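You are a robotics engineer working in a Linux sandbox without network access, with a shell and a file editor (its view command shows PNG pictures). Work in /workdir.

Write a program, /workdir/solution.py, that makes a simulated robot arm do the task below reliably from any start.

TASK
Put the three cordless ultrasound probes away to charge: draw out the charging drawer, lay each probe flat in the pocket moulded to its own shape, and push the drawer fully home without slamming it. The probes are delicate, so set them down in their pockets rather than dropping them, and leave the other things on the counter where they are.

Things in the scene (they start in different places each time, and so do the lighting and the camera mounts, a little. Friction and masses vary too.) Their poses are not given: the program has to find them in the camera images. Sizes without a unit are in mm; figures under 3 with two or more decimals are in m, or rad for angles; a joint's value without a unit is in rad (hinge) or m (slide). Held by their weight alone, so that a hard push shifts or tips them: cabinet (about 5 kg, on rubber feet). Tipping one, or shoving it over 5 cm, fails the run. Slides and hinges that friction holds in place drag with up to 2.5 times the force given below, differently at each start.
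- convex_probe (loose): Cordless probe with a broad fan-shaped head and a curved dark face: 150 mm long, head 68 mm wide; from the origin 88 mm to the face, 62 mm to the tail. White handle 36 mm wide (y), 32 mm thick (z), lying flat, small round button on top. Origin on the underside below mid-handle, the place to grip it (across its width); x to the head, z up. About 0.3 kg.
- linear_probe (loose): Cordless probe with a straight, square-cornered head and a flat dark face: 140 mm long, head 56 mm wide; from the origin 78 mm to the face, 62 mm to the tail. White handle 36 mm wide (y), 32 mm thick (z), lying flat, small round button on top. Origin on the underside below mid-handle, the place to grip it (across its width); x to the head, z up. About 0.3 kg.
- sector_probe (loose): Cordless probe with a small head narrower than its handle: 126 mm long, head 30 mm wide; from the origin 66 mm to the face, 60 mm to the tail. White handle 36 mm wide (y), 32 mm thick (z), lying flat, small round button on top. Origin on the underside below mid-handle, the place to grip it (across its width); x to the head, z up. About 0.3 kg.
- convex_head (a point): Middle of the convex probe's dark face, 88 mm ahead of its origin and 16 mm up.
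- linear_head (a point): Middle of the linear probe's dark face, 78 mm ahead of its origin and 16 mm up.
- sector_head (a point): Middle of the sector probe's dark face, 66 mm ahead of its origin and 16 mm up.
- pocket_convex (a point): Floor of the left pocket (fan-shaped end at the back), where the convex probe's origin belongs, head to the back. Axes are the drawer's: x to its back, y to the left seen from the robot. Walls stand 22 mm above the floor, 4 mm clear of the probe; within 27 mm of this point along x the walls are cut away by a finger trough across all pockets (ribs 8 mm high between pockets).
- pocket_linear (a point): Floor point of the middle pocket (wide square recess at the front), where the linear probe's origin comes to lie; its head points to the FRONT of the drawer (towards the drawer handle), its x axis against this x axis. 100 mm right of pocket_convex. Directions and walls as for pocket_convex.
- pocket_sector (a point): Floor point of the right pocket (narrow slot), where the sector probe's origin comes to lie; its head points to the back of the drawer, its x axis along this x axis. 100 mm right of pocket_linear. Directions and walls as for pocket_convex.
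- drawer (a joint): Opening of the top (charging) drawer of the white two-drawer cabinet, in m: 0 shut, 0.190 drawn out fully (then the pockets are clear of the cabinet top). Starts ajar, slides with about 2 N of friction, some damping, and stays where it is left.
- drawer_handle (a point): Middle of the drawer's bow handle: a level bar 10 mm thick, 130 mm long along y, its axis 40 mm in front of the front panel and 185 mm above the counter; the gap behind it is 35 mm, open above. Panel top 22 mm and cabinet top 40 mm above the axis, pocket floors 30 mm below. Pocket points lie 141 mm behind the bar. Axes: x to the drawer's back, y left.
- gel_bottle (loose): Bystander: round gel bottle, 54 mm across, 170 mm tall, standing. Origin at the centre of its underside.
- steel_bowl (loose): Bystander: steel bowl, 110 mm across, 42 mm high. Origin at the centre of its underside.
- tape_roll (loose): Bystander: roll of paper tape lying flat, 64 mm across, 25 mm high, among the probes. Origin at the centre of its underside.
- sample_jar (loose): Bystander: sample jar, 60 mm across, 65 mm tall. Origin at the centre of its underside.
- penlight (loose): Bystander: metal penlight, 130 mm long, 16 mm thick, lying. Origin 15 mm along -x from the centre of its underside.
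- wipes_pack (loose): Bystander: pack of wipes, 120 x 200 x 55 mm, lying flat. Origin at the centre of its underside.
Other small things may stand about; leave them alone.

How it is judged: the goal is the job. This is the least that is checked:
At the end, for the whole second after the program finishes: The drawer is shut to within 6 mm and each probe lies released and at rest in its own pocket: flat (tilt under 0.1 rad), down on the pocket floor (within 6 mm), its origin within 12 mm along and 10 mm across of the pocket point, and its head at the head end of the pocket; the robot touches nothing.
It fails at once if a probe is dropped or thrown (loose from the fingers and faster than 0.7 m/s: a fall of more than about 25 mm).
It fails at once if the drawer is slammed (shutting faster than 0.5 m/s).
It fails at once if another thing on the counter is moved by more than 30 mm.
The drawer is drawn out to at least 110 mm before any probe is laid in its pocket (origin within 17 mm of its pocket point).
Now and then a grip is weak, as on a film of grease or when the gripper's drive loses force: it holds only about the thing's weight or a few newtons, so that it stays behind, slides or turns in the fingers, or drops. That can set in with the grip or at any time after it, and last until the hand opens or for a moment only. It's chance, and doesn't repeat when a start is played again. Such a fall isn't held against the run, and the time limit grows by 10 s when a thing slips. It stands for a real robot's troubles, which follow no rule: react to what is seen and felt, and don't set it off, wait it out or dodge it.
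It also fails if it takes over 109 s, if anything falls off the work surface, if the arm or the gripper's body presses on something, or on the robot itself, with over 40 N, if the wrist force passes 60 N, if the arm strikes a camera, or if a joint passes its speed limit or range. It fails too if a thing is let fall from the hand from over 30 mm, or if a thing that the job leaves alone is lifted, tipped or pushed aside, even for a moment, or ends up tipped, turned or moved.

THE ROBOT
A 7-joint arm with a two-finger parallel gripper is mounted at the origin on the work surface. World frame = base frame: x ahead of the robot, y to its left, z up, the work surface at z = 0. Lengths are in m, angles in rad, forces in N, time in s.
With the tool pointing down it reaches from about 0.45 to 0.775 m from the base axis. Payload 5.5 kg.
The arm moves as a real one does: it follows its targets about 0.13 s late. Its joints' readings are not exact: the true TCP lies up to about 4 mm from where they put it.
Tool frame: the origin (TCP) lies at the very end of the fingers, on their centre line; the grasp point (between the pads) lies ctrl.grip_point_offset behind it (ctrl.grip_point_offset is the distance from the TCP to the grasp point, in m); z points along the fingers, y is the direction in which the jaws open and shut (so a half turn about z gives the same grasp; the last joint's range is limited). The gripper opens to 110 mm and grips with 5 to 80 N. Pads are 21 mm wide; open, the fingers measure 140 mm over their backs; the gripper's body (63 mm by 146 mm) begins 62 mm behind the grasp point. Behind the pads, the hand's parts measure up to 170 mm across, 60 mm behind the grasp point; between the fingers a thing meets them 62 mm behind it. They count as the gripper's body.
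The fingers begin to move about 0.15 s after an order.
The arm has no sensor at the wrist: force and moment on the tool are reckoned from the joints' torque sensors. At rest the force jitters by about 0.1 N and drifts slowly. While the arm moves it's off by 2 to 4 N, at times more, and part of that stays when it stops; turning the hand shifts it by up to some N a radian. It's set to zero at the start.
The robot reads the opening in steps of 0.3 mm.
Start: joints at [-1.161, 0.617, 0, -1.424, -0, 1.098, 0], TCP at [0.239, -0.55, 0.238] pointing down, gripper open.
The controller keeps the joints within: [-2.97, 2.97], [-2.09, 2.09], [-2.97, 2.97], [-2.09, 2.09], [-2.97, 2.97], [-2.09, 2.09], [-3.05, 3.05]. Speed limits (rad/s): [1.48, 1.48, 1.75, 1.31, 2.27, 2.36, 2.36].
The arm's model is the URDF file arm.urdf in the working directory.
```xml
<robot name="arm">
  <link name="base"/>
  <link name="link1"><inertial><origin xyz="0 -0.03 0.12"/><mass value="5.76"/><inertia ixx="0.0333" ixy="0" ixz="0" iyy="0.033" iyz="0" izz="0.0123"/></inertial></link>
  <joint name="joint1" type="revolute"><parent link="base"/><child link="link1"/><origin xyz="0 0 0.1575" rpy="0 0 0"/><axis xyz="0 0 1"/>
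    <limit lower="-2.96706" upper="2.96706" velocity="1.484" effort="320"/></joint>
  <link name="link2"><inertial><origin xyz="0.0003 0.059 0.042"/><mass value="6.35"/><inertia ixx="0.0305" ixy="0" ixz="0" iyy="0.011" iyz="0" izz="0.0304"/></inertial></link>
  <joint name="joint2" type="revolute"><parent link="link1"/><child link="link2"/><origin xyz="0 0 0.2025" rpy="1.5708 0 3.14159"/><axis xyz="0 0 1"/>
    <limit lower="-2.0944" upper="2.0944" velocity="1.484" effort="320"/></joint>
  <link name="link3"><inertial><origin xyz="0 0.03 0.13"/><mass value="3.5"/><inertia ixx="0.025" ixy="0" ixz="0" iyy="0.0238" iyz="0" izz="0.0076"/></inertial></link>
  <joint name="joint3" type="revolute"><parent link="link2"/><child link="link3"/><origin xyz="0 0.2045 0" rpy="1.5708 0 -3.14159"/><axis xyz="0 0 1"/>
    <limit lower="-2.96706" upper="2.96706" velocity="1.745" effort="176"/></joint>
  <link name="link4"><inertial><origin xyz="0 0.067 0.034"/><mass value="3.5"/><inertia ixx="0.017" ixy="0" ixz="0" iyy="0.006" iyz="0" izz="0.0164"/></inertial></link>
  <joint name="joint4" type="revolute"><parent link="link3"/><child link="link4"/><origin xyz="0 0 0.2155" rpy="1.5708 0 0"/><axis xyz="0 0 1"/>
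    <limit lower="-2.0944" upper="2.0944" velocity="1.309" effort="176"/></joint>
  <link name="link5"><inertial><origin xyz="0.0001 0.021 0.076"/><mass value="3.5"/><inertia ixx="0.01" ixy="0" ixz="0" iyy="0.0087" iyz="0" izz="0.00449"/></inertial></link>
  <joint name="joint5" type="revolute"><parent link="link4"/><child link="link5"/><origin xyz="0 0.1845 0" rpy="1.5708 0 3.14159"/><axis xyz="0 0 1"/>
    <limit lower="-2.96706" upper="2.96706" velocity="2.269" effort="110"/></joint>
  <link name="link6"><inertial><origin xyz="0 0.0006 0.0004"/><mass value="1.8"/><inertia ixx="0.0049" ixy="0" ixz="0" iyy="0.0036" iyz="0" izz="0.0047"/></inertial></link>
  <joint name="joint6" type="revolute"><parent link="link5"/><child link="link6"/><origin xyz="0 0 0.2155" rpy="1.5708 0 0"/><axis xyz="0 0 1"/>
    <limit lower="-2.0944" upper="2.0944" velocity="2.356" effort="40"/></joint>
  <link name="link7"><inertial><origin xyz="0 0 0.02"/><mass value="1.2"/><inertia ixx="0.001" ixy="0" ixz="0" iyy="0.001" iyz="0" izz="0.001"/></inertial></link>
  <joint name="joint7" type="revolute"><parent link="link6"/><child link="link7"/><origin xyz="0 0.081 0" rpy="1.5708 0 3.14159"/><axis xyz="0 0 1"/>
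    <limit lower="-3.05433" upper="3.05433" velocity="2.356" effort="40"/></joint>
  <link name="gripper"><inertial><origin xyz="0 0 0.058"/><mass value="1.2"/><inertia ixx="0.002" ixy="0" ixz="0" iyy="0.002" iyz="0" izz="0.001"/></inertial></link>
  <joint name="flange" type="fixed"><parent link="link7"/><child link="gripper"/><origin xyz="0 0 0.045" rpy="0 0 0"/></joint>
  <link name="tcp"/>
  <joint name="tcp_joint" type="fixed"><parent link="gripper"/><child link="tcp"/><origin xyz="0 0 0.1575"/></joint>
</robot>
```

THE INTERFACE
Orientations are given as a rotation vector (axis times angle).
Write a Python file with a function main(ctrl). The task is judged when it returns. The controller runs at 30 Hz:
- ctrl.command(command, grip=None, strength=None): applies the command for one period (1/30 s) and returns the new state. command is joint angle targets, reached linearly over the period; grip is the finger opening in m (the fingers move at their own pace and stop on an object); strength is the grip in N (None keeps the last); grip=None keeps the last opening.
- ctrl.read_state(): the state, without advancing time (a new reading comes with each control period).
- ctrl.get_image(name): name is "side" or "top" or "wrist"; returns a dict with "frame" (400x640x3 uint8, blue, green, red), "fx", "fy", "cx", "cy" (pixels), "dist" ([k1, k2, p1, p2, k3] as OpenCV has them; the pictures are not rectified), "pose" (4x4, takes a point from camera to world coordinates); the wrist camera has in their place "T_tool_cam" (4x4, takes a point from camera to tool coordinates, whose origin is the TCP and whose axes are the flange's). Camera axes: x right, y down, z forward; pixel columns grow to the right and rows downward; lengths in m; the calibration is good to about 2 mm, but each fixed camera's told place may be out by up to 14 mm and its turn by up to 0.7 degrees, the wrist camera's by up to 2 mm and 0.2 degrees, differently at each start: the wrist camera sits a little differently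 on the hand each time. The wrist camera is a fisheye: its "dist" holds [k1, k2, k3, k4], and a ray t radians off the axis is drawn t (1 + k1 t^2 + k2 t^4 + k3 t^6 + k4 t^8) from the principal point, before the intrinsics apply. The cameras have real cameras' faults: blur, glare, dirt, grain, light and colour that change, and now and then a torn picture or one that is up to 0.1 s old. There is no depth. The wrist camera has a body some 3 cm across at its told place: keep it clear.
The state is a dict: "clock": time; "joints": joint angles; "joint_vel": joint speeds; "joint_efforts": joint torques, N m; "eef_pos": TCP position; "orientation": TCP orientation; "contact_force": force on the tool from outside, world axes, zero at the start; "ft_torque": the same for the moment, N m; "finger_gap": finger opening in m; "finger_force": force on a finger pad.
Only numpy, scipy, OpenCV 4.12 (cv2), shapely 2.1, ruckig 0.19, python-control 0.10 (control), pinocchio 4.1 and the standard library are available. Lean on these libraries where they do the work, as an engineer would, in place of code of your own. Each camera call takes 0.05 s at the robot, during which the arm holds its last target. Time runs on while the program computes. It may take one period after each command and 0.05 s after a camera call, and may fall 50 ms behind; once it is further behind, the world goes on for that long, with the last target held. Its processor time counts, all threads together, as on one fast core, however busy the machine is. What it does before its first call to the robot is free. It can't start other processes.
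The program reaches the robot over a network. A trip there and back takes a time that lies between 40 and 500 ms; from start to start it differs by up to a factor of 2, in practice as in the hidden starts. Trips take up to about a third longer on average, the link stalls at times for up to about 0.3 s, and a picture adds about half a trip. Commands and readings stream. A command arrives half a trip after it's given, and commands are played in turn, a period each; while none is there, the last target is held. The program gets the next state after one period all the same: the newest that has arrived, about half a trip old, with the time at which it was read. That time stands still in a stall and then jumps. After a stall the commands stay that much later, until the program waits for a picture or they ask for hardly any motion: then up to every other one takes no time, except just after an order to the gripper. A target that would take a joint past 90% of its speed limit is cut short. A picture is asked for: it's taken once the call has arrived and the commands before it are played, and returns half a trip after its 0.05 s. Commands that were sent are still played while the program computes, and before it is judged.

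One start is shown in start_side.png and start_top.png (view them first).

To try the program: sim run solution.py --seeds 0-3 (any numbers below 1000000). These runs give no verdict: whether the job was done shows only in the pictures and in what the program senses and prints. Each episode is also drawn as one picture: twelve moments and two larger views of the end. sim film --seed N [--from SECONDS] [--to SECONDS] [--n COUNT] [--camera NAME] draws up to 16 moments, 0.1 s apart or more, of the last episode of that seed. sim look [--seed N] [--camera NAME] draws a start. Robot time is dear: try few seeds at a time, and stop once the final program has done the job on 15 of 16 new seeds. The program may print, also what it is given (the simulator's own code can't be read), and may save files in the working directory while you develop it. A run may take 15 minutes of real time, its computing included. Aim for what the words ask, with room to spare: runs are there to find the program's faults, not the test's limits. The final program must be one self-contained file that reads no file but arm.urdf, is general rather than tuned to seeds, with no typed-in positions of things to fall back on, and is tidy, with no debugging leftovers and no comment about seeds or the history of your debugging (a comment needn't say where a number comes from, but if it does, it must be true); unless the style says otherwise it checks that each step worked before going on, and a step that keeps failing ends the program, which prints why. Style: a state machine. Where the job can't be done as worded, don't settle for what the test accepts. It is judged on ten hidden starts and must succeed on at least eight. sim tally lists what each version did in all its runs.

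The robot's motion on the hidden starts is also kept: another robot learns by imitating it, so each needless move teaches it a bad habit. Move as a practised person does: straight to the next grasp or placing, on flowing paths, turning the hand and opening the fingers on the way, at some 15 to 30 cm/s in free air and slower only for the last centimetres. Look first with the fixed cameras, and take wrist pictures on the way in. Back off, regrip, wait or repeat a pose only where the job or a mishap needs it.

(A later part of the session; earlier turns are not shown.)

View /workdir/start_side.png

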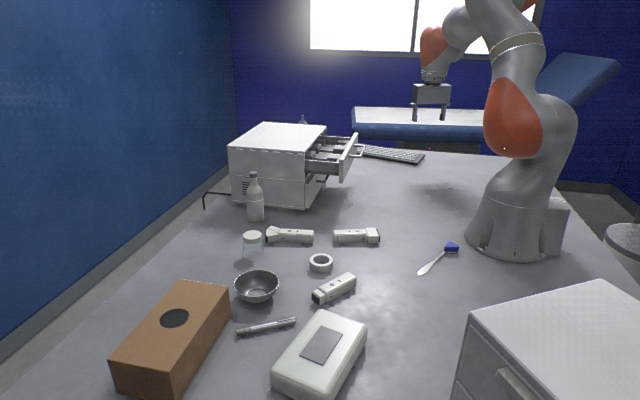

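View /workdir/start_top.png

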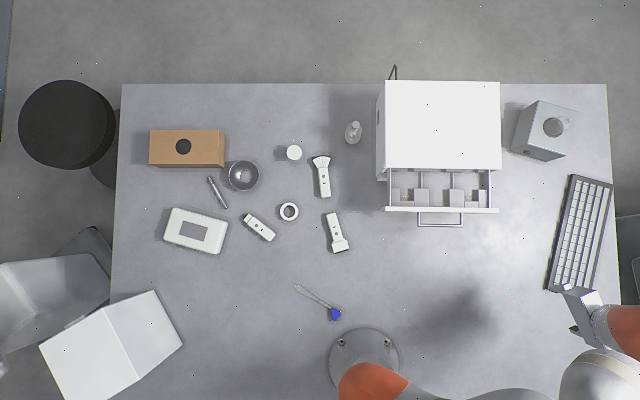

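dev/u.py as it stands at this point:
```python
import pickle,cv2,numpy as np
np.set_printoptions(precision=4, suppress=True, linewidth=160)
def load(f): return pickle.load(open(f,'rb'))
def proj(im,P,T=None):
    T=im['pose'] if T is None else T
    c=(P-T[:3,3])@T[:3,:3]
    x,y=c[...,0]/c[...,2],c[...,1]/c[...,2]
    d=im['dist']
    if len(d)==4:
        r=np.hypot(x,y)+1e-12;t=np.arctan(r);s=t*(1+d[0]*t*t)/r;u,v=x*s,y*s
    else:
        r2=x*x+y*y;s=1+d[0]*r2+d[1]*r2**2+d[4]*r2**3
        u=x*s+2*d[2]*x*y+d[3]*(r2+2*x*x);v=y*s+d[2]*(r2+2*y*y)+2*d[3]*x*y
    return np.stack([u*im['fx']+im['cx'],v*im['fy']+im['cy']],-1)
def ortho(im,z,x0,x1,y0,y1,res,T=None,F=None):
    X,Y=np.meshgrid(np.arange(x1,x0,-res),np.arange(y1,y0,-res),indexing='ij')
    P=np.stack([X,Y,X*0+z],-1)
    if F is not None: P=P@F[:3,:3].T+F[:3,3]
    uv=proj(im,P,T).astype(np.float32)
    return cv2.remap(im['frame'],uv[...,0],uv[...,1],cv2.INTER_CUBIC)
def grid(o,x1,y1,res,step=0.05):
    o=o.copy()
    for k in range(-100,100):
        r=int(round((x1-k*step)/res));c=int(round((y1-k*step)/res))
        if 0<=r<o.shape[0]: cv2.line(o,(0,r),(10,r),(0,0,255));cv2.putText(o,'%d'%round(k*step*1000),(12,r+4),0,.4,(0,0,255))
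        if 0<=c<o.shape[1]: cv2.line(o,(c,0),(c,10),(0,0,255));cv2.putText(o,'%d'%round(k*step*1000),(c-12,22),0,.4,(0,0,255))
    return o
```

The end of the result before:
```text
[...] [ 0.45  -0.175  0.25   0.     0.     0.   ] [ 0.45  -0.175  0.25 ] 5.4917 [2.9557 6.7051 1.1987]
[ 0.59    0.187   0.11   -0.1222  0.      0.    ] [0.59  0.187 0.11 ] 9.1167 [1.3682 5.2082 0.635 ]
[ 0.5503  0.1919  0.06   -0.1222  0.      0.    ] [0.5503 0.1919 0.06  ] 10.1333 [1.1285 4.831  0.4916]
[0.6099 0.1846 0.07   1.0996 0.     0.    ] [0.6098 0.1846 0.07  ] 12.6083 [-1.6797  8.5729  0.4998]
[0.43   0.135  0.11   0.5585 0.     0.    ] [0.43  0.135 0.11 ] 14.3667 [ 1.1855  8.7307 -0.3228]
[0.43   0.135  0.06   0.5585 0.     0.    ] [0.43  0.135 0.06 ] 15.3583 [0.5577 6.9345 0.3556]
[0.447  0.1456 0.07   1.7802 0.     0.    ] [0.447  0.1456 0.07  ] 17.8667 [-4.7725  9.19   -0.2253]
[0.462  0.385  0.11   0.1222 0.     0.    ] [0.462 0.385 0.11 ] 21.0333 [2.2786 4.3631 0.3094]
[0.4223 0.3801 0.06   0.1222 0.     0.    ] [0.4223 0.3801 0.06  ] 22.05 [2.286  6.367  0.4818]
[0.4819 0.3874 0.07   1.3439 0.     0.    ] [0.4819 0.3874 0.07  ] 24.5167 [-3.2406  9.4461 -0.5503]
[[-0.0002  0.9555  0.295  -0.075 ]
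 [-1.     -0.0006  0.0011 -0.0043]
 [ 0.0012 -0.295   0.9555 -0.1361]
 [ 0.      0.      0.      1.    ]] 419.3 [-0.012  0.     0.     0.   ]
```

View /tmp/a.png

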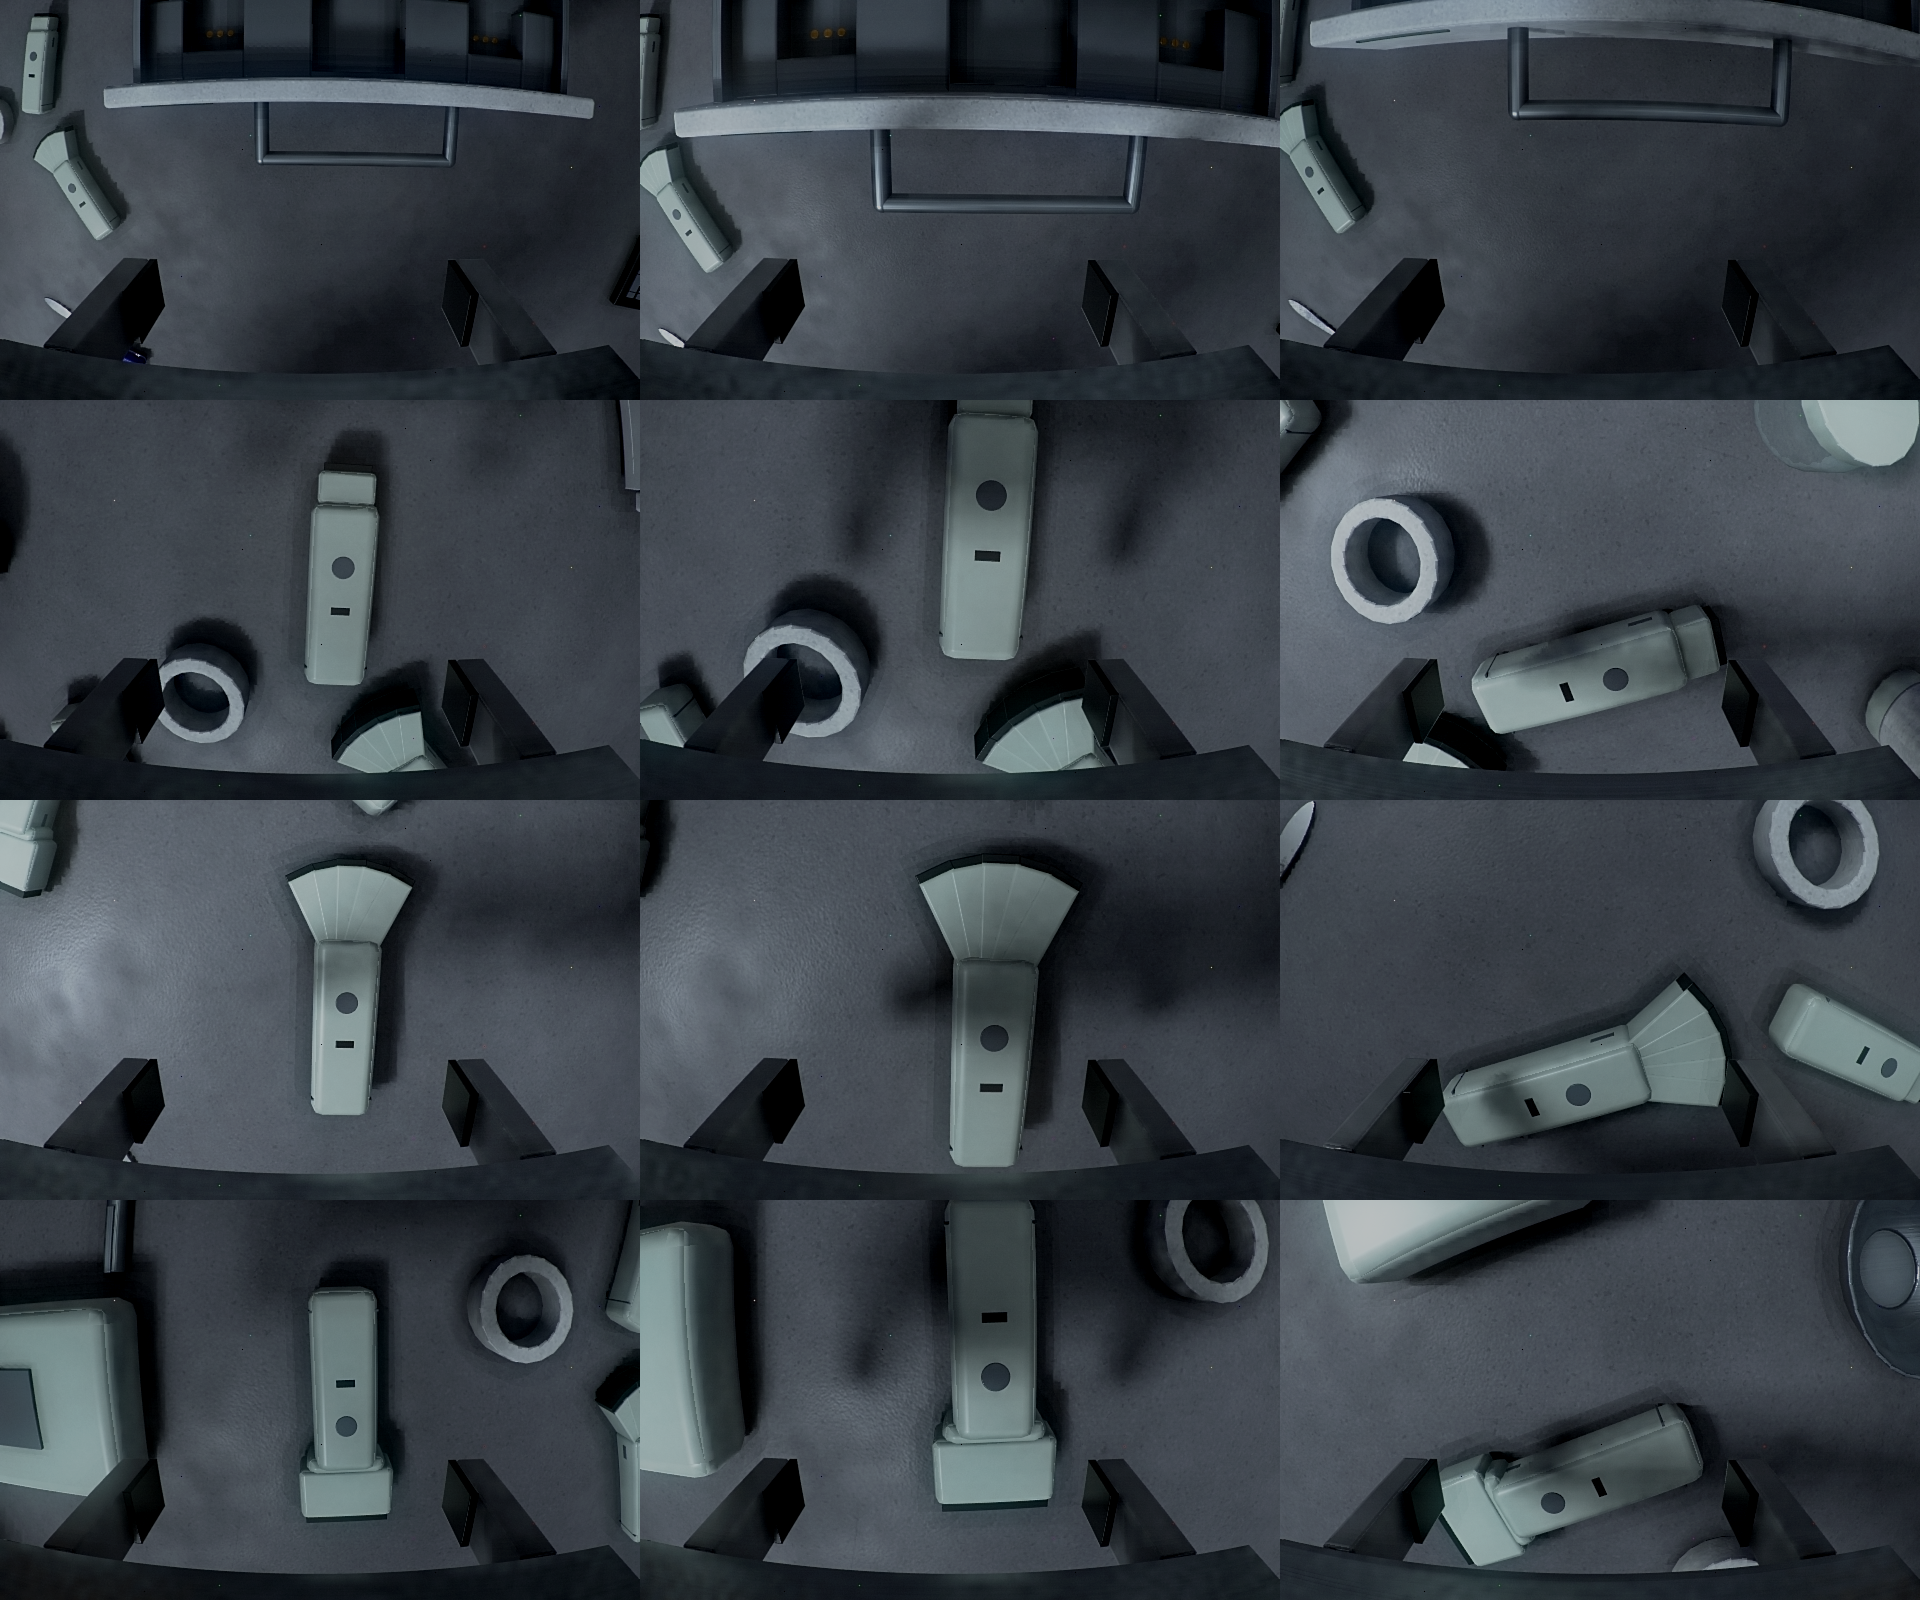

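```bash
cd /workdir/dev; python3 - <<'E'
from u import *
p,l=load('../data/ex1.pkl')
def g(o): return (255*(o/255.)**.6).astype(np.uint8)
a=[grid(g(ortho(p[i],z,.46,.66,-.40,.02,.0004)),.66,.02,.0004,.02)[:500,:1050] for i,z in [(0,.207),(1,.207),(0,.185),(1,.185)]]
cv2.imwrite('/tmp/a.png',np.vstack([np.hstack(a[:2]),np.hstack(a[2:])]))
a=[]
for i,(x,y) in zip((3,6,9),[(.59,.187),(.43,.135),(.462,.385)]):
    a.append(np.vstack([grid(g(ortho(p[j],.032,x-.1,x+.11,y-.08,y+.08,.0004)),x+.11,y+.08,.0004,.02)[:520,:400] for j in (i,i+2)]))
cv2.imwrite('/tmp/b.png',np.hstack(a))
E
```

View /tmp/a.png

View /tmp/b.png

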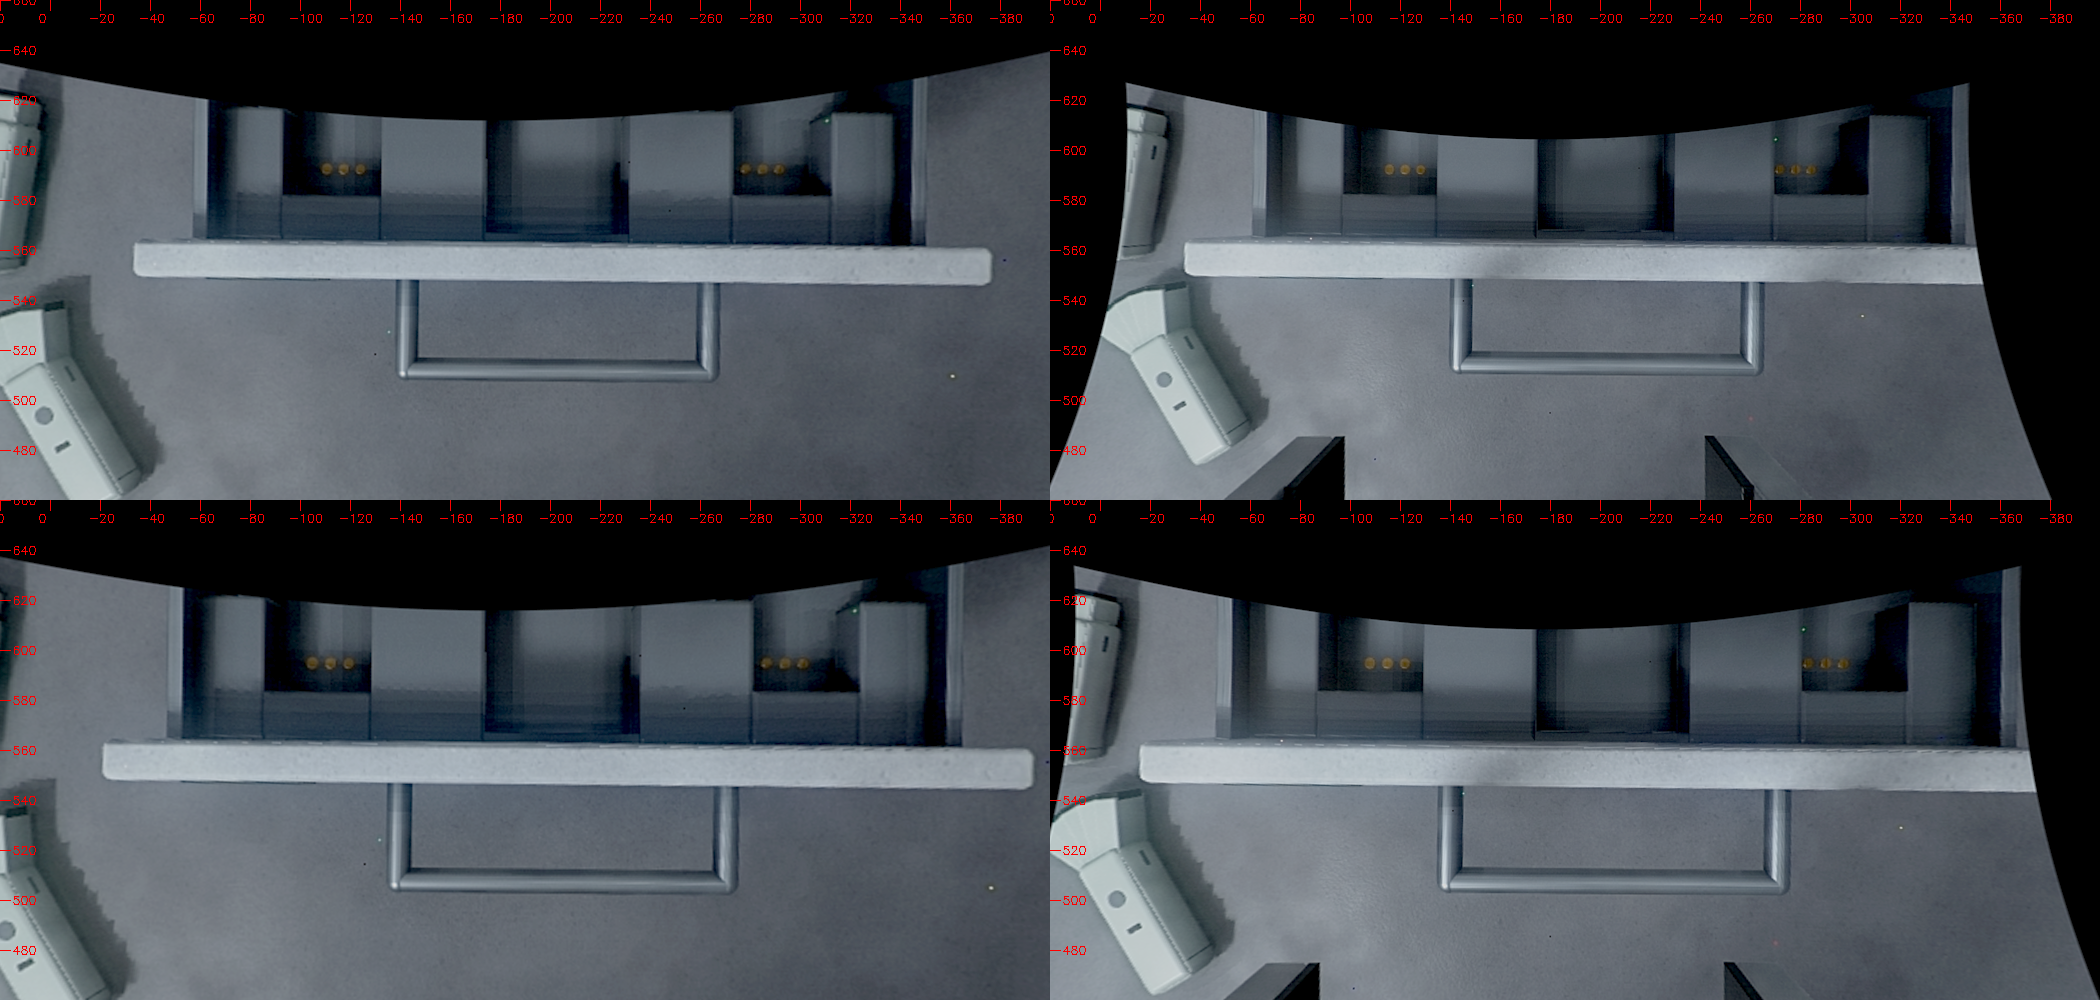

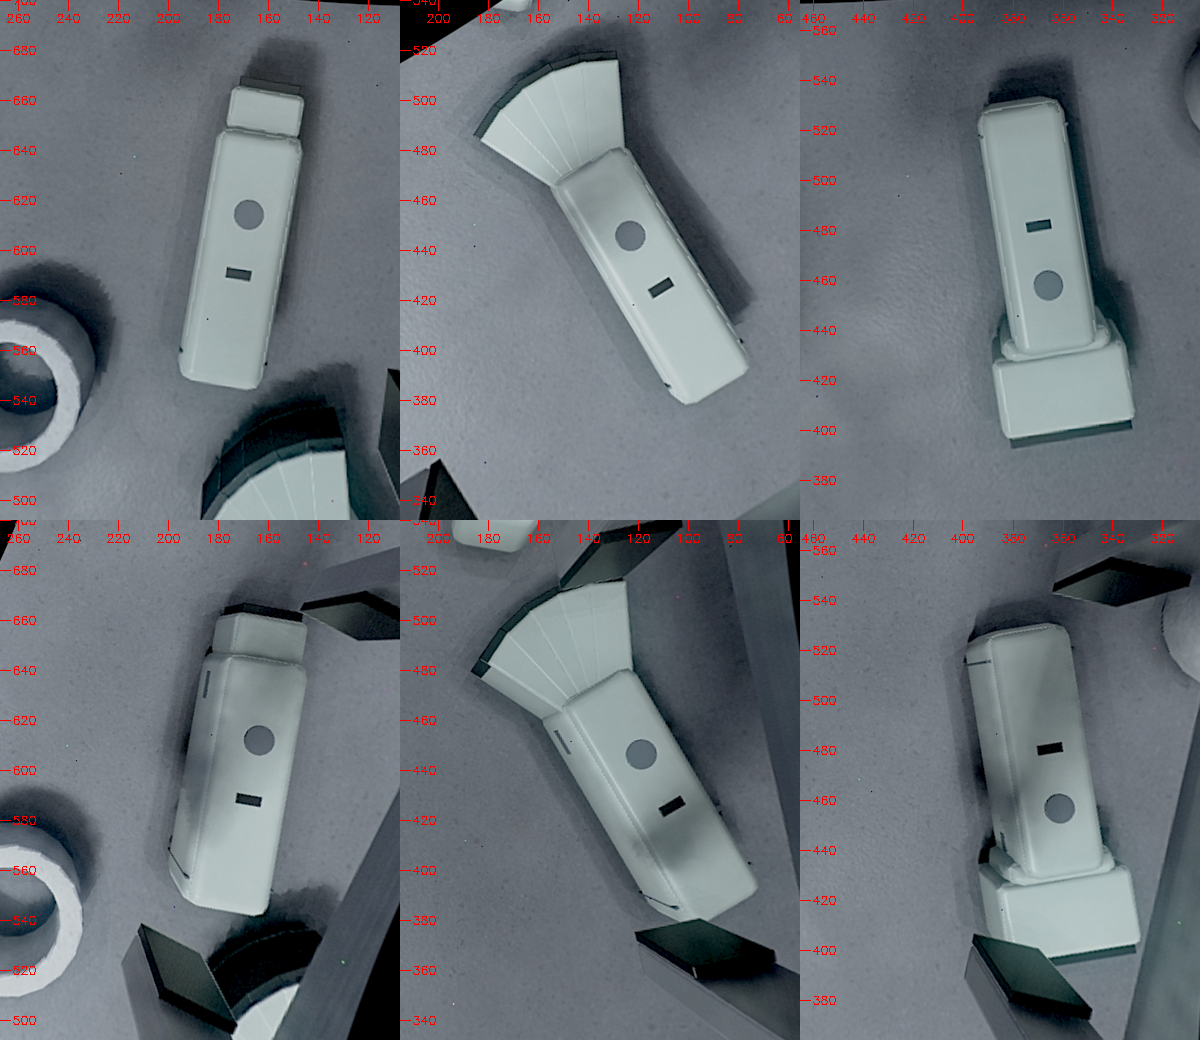

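```bash
cd /workdir; cat dev/motion0.py - > dev/ex2.py <<'E'
def creep(r,d,lim,maxd,v=.004):
    r.wait(.4);f0=r.st['contact_force'].copy();p0=r.p.copy();d=np.r_[d,0,0,0]
    for i in range(int(maxd/v/DT)):
        r.p=r.p+d*v*DT;r.q=ik(mat(r.p),r.q);r.step()
        if abs((r.st['contact_force']-f0)@d[:3])>lim:break
    print('creep',r.st['clock'],p0[:3],r.p[:3],r.st['eef_pos'],r.st['contact_force']-f0)
def main(c):
    r=R(c);D=np.radians;a=D(-.6);ex=np.array([np.cos(a),np.sin(a),0]);ey=np.array([-np.sin(a),np.cos(a),0]);ez=np.array([0,0,1.])
    B=np.array([.5085,-.2045,0])
    r.go([*(B+.022*ex+.25*ez),a,D(-14),0],grip=.05);r.pic()
    r.go([*(B+.022*ex+.25*ez),a]);r.pic()
    r.go([*(B+.022*ex+.173*ez),a]);r.pic()
    r.go([*(B-.08*ex+.173*ez),a],v=.15)
    creep(r,-ex,9,.03)
    p=r.p[:3].copy();r.go([*(p+.006*ex),a]);r.pic();B2=(p-.0155*ex)*[1,1,0]
    r.go([*(p+.006*ex+.08*ez),a],grip=.11)
    for x,y,z in[(.141,0,.33),(.141,.1,.25),(.141,0,.25),(.141,-.1,.25),(.10,0,.30),(.18,0,.27)]:
        r.go([*(B2+x*ex+y*ey+z*ez),a]);r.pic()
    r.go([*(B2+.141*ex+.3*ez),a])
    r.go([.55,.1,.3,0],grip=.07);b=D(-9.5)
    r.go([.604,.1697,.1,b]);r.pic();r.pic('top',0)
    r.go([.604,.1697,.013,b],v=.15);r.wait(1,grip=.0,strength=30);print(r.st)
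    r.go([.604,.1697,.1,b]);r.pic()
    r.go([.55,.1,.26,0]);r.go([*(B2+.141*ex-.1*ey+.26*ez),a]);r.go([*(B2+.141*ex-.1*ey+.22*ez),a]);r.pic()
    r.go([*(B2+.141*ex-.1*ey+.26*ez),a]);r.go([.55,.1,.26,0]);r.go([.604,.1697,.1,b]);r.go([.604,.1697,.02,b],v=.15)
    creep(r,-ez,12,.014);r.wait(.7,grip=.05);r.go([.604,.1697,.26,b])
    r.go([*(B2-.03*ex+.26*ez),a]);r.go([*(B2-.03*ex+.173*ez),a]);r.go([*(B2+.162*ex+.173*ez),a],v=.15);r.pic()
    creep(r,ex,9,.025);r.go([*(r.p[:3]-.006*ex),a]);r.pic();r.go([*(r.p[:3]+.08*ez),a]);r.pic()
    r.save('data/ex2.pkl')
E
sim run dev/ex2.py --seeds 1; cd dev; python3 - <<'E'
from u import *
p,l=load('../data/ex2.pkl')
ims=[i['frame'] for i in p]
ims+=[ims[0]*0]*(-len(ims)%3)
o=np.vstack([np.hstack(ims[i:i+3]) for i in range(0,len(ims),3)])
cv2.imwrite('/tmp/a.png',(255*(o/255.)**.7).astype(np.uint8))
for i in p: print(i['cmd'],i['st']['clock'],i['st']['contact_force'])
E
python3 -c "import matplotlib"
```

View /tmp/a.png

```text
seed 1: stopped at 40.57 s: the force at the wrist passed 60 N (40.57 s)
  peaks (forces smoothed over 0.04 s; joint_speed as a share of its limit): {'wrist_N': 60.14, 'joint_speed': 0.67}
  printed:
    creep 11.0417 [ 0.42850439 -0.20366226  0.173     ] [ 0.41157198 -0.20348494  0.173     ] [ 0.4135268  -0.20353762  0.17305499] [ 9.08783765  0.26226421 -4.87128163]
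    {'clock': 26.625, 'joints': array([ 2.73896110e-01,  9.98115582e-01, -1.32595356e-05, -1.38747490e+00,
           -1.68507915e-05,  7.56081402e-01,  4.39707733e-01]), 'joint_vel': array([ 1.48741709e-04,  8.87058335e-04,  6.65546356e-05,  7.47045003e-04,
           -3.30912207e-05, -7.17652516e-04,  5.16870084e-04]), 'joint_efforts': array([ -2.02486045, -68.3099395 ,  -2.43556241,  16.85155562,
            -1.30601679,   0.35874921,  -0.5611131 ]), 'eef_pos': array([0.60399175, 0.16968374, 0.01305879]), 'orientation': array([-2.60144588e-01, -3.13073674e+00,  7.68843828e-05]), 'contact_force': array([2.14310423, 4.94987186, 2.73676775]), 'ft_torque': array([ 0.02268407,  0.12075452, -0.51518871]), 'finger_force': 29.99020904302597, 'finger_gap': 0.035934}
    creep 40.1417 [0.604  0.1697 0.02  ] [0.604      0.1697     0.01093333] [0.60397385 0.16970077 0.01299923] [-3.68090547 -0.81374832 15.7724605 ]
seed 1 drawn, picture: /workdir/pics/film_15_1.png
1 run
Traceback (most recent call last):
  File "<stdin>", line 2, in <module>
  File "/workdir/dev/u.py", line 3, in load
    def load(f): return pickle.load(open(f,'rb'))
                                    ~~~~^^^^^^^^
FileNotFoundError: [Errno 2] No such file or directory: '../data/ex2.pkl'
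```

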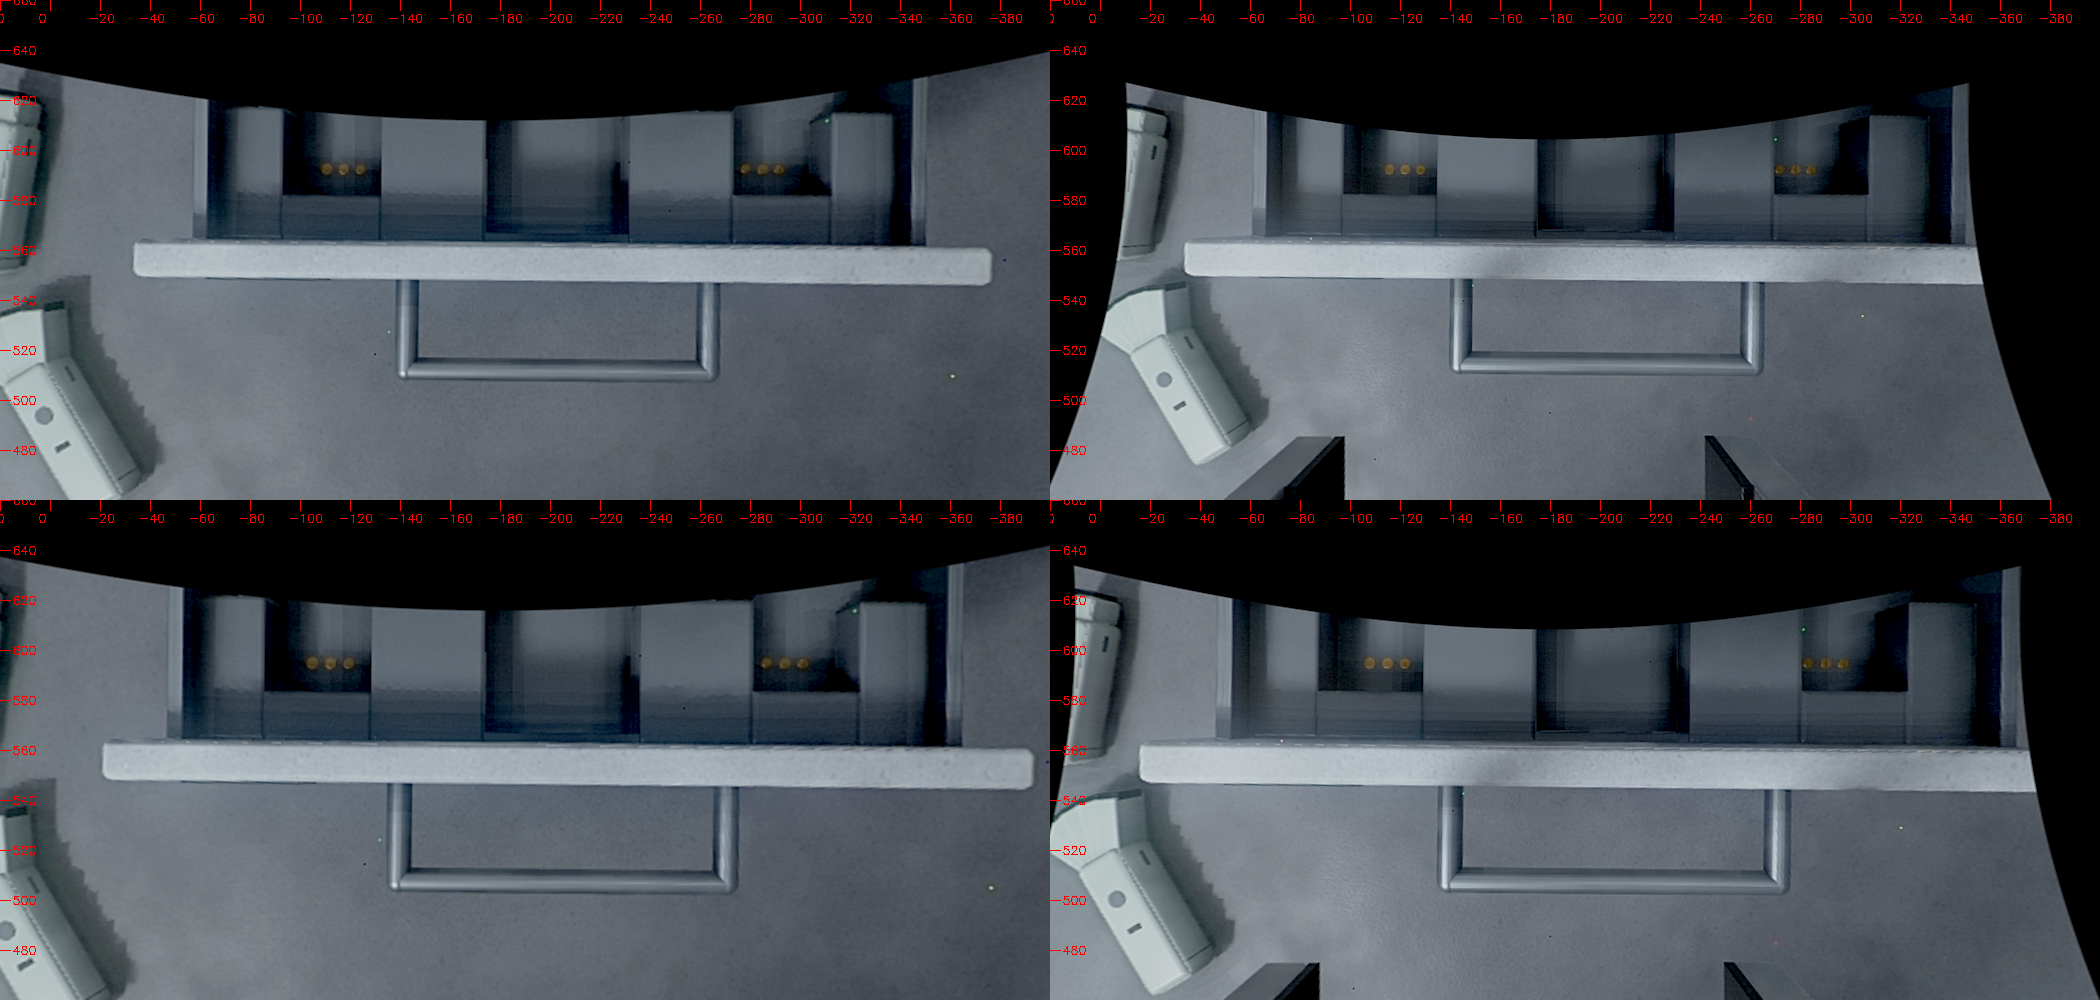

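```bash
cd /workdir; python3 - <<'E'
t=open('dev/ex2.py').read()
t=t.replace("creep(r,-ez,12,.014);r.wait(.7,grip=.05)","r.save('data/ex2.pkl');r.go([.604,.1697,.016,b]);r.wait(.3,grip=0,strength=7);r.go([.604,.1697,.011,b],v=.015);r.wait(.6);r.wait(.7,grip=.05)")
t=t.replace("creep(r,ex,9,.025)","r.save('data/ex2.pkl');creep(r,ex,7,.025,.003)")
open('dev/ex2.py','w').write(t)
E
sim run dev/ex2.py --seeds 1; cd dev; python3 - <<'E'
from u import *
p,l=load('../data/ex2.pkl')
ims=[i['frame'] for i in p]
ims+=[ims[0]*0]*(-len(ims)%3)
o=np.vstack([np.hstack(ims[i:i+3]) for i in range(0,len(ims),3)])
cv2.imwrite('/tmp/a.png',(255*(o/255.)**.7).astype(np.uint8))
for i in p: print(i['cmd'],i['st']['clock'],i['st']['contact_force'])
E
python3 -c "import matplotlib"
```

View /tmp/a.png

```text
seed 1: ran (56.63 s, 0.05 s of it while the program computed)
  peaks (forces smoothed over 0.04 s; joint_speed as a share of its limit): {'wrist_N': 26.66, 'joint_speed': 0.67}
  printed:
    creep 11.0417 [ 0.42850439 -0.20366226  0.173     ] [ 0.41157198 -0.20348494  0.173     ] [ 0.4135268  -0.20353762  0.17305499] [ 9.08783765  0.26226421 -4.87128163]
    {'clock': 26.625, 'joints': array([ 2.73896110e-01,  9.98115582e-01, -1.32595356e-05, -1.38747490e+00,
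           -1.68507915e-05,  7.56081402e-01,  4.39707733e-01]), 'joint_vel': array([ 1.48741709e-04,  8.87058335e-04,  6.65546356e-05,  7.47045003e-04,
           -3.30912207e-05, -7.17652516e-04,  5.16870084e-04]), 'joint_efforts': array([ -2.02486045, -68.3099395 ,  -2.43556241,  16.85155562,
            -1.30601679,   0.35874921,  -0.5611131 ]), 'eef_pos': array([0.60399175, 0.16968374, 0.01305879]), 'orientation': array([-2.60144588e-01, -3.13073674e+00,  7.68843828e-05]), 'contact_force': array([2.14310423, 4.94987186, 2.73676775]), 'ft_torque': array([ 0.02268407,  0.12075452, -0.51518871]), 'finger_force': 29.99020904302597, 'finger_gap': 0.035934}
    creep 53.125 [ 0.55806395 -0.20501905  0.173     ] [ 0.57366309 -0.20518241  0.173     ] [ 0.57167358 -0.2055768   0.17301319] [-7.33866127  0.01992141  5.47873004]
seed 1 drawn, picture: /workdir/pics/film_16_1.png
1 run
[ 0.5305 -0.2047  0.25   -0.0105 -0.2443  0.    ] 3.3583 [-0.1863  6.0818  0.6077]
[ 0.5305 -0.2047  0.25   -0.0105  0.      0.    ] 4.35 [ 0.9745  6.6453 -0.6271]
[ 0.5305 -0.2047  0.173  -0.0105  0.      0.    ] 5.3583 [2.4383 6.3345 1.454 ]
[ 0.4176 -0.2035  0.173  -0.0105  0.      0.    ] 12.0667 [ 2.5074  4.6989 -0.047 ]
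[ 0.5371 -0.2048  0.33   -0.0105  0.      0.    ] 14.05 [ 2.2972  6.3599 -1.2514]
[ 0.5381 -0.1048  0.25   -0.0105  0.      0.    ] 15.3667 [1.891  4.1506 0.2709]
[ 0.5371 -0.2048  0.25   -0.0105  0.      0.    ] 16.5333 [1.7058 6.0053 0.2096]
[ 0.536  -0.3048  0.25   -0.0105  0.      0.    ] 17.7833 [ 2.6907  6.2871 -0.4126]
[ 0.4961 -0.2044  0.3    -0.0105  0.      0.    ] 19.1083 [ 3.1614  4.0128 -0.4748]
[ 0.5761 -0.2052  0.27   -0.0105  0.      0.    ] 20.1833 [ 1.6605  4.5497 -0.5808]
[ 0.604   0.1697  0.1    -0.1658  0.      0.    ] 24.4917 [1.5405 4.9212 0.1258]
[ 0.604   0.1697  0.1    -0.1658  0.      0.    ] 24.725 [1.4845 4.9124 0.2424]
[ 0.604   0.1697  0.1    -0.1658  0.      0.    ] 27.7083 [ 2.0765  4.7896 -3.3068]
[ 0.536  -0.3048  0.22   -0.0105  0.      0.    ] 32.425 [ 1.7398  5.519  -2.2071]
[ 0.5581 -0.205   0.173  -0.0105  0.      0.    ] 47.5333 [-2.8351  1.6591  2.5549]
[ 0.5677 -0.2051  0.173  -0.0105  0.      0.    ] 54.15 [1.8713 4.6156 0.9542]
[ 0.5677 -0.2051  0.253  -0.0105  0.      0.    ] 55.2083 [ 2.4547  6.769  -1.0432]
```

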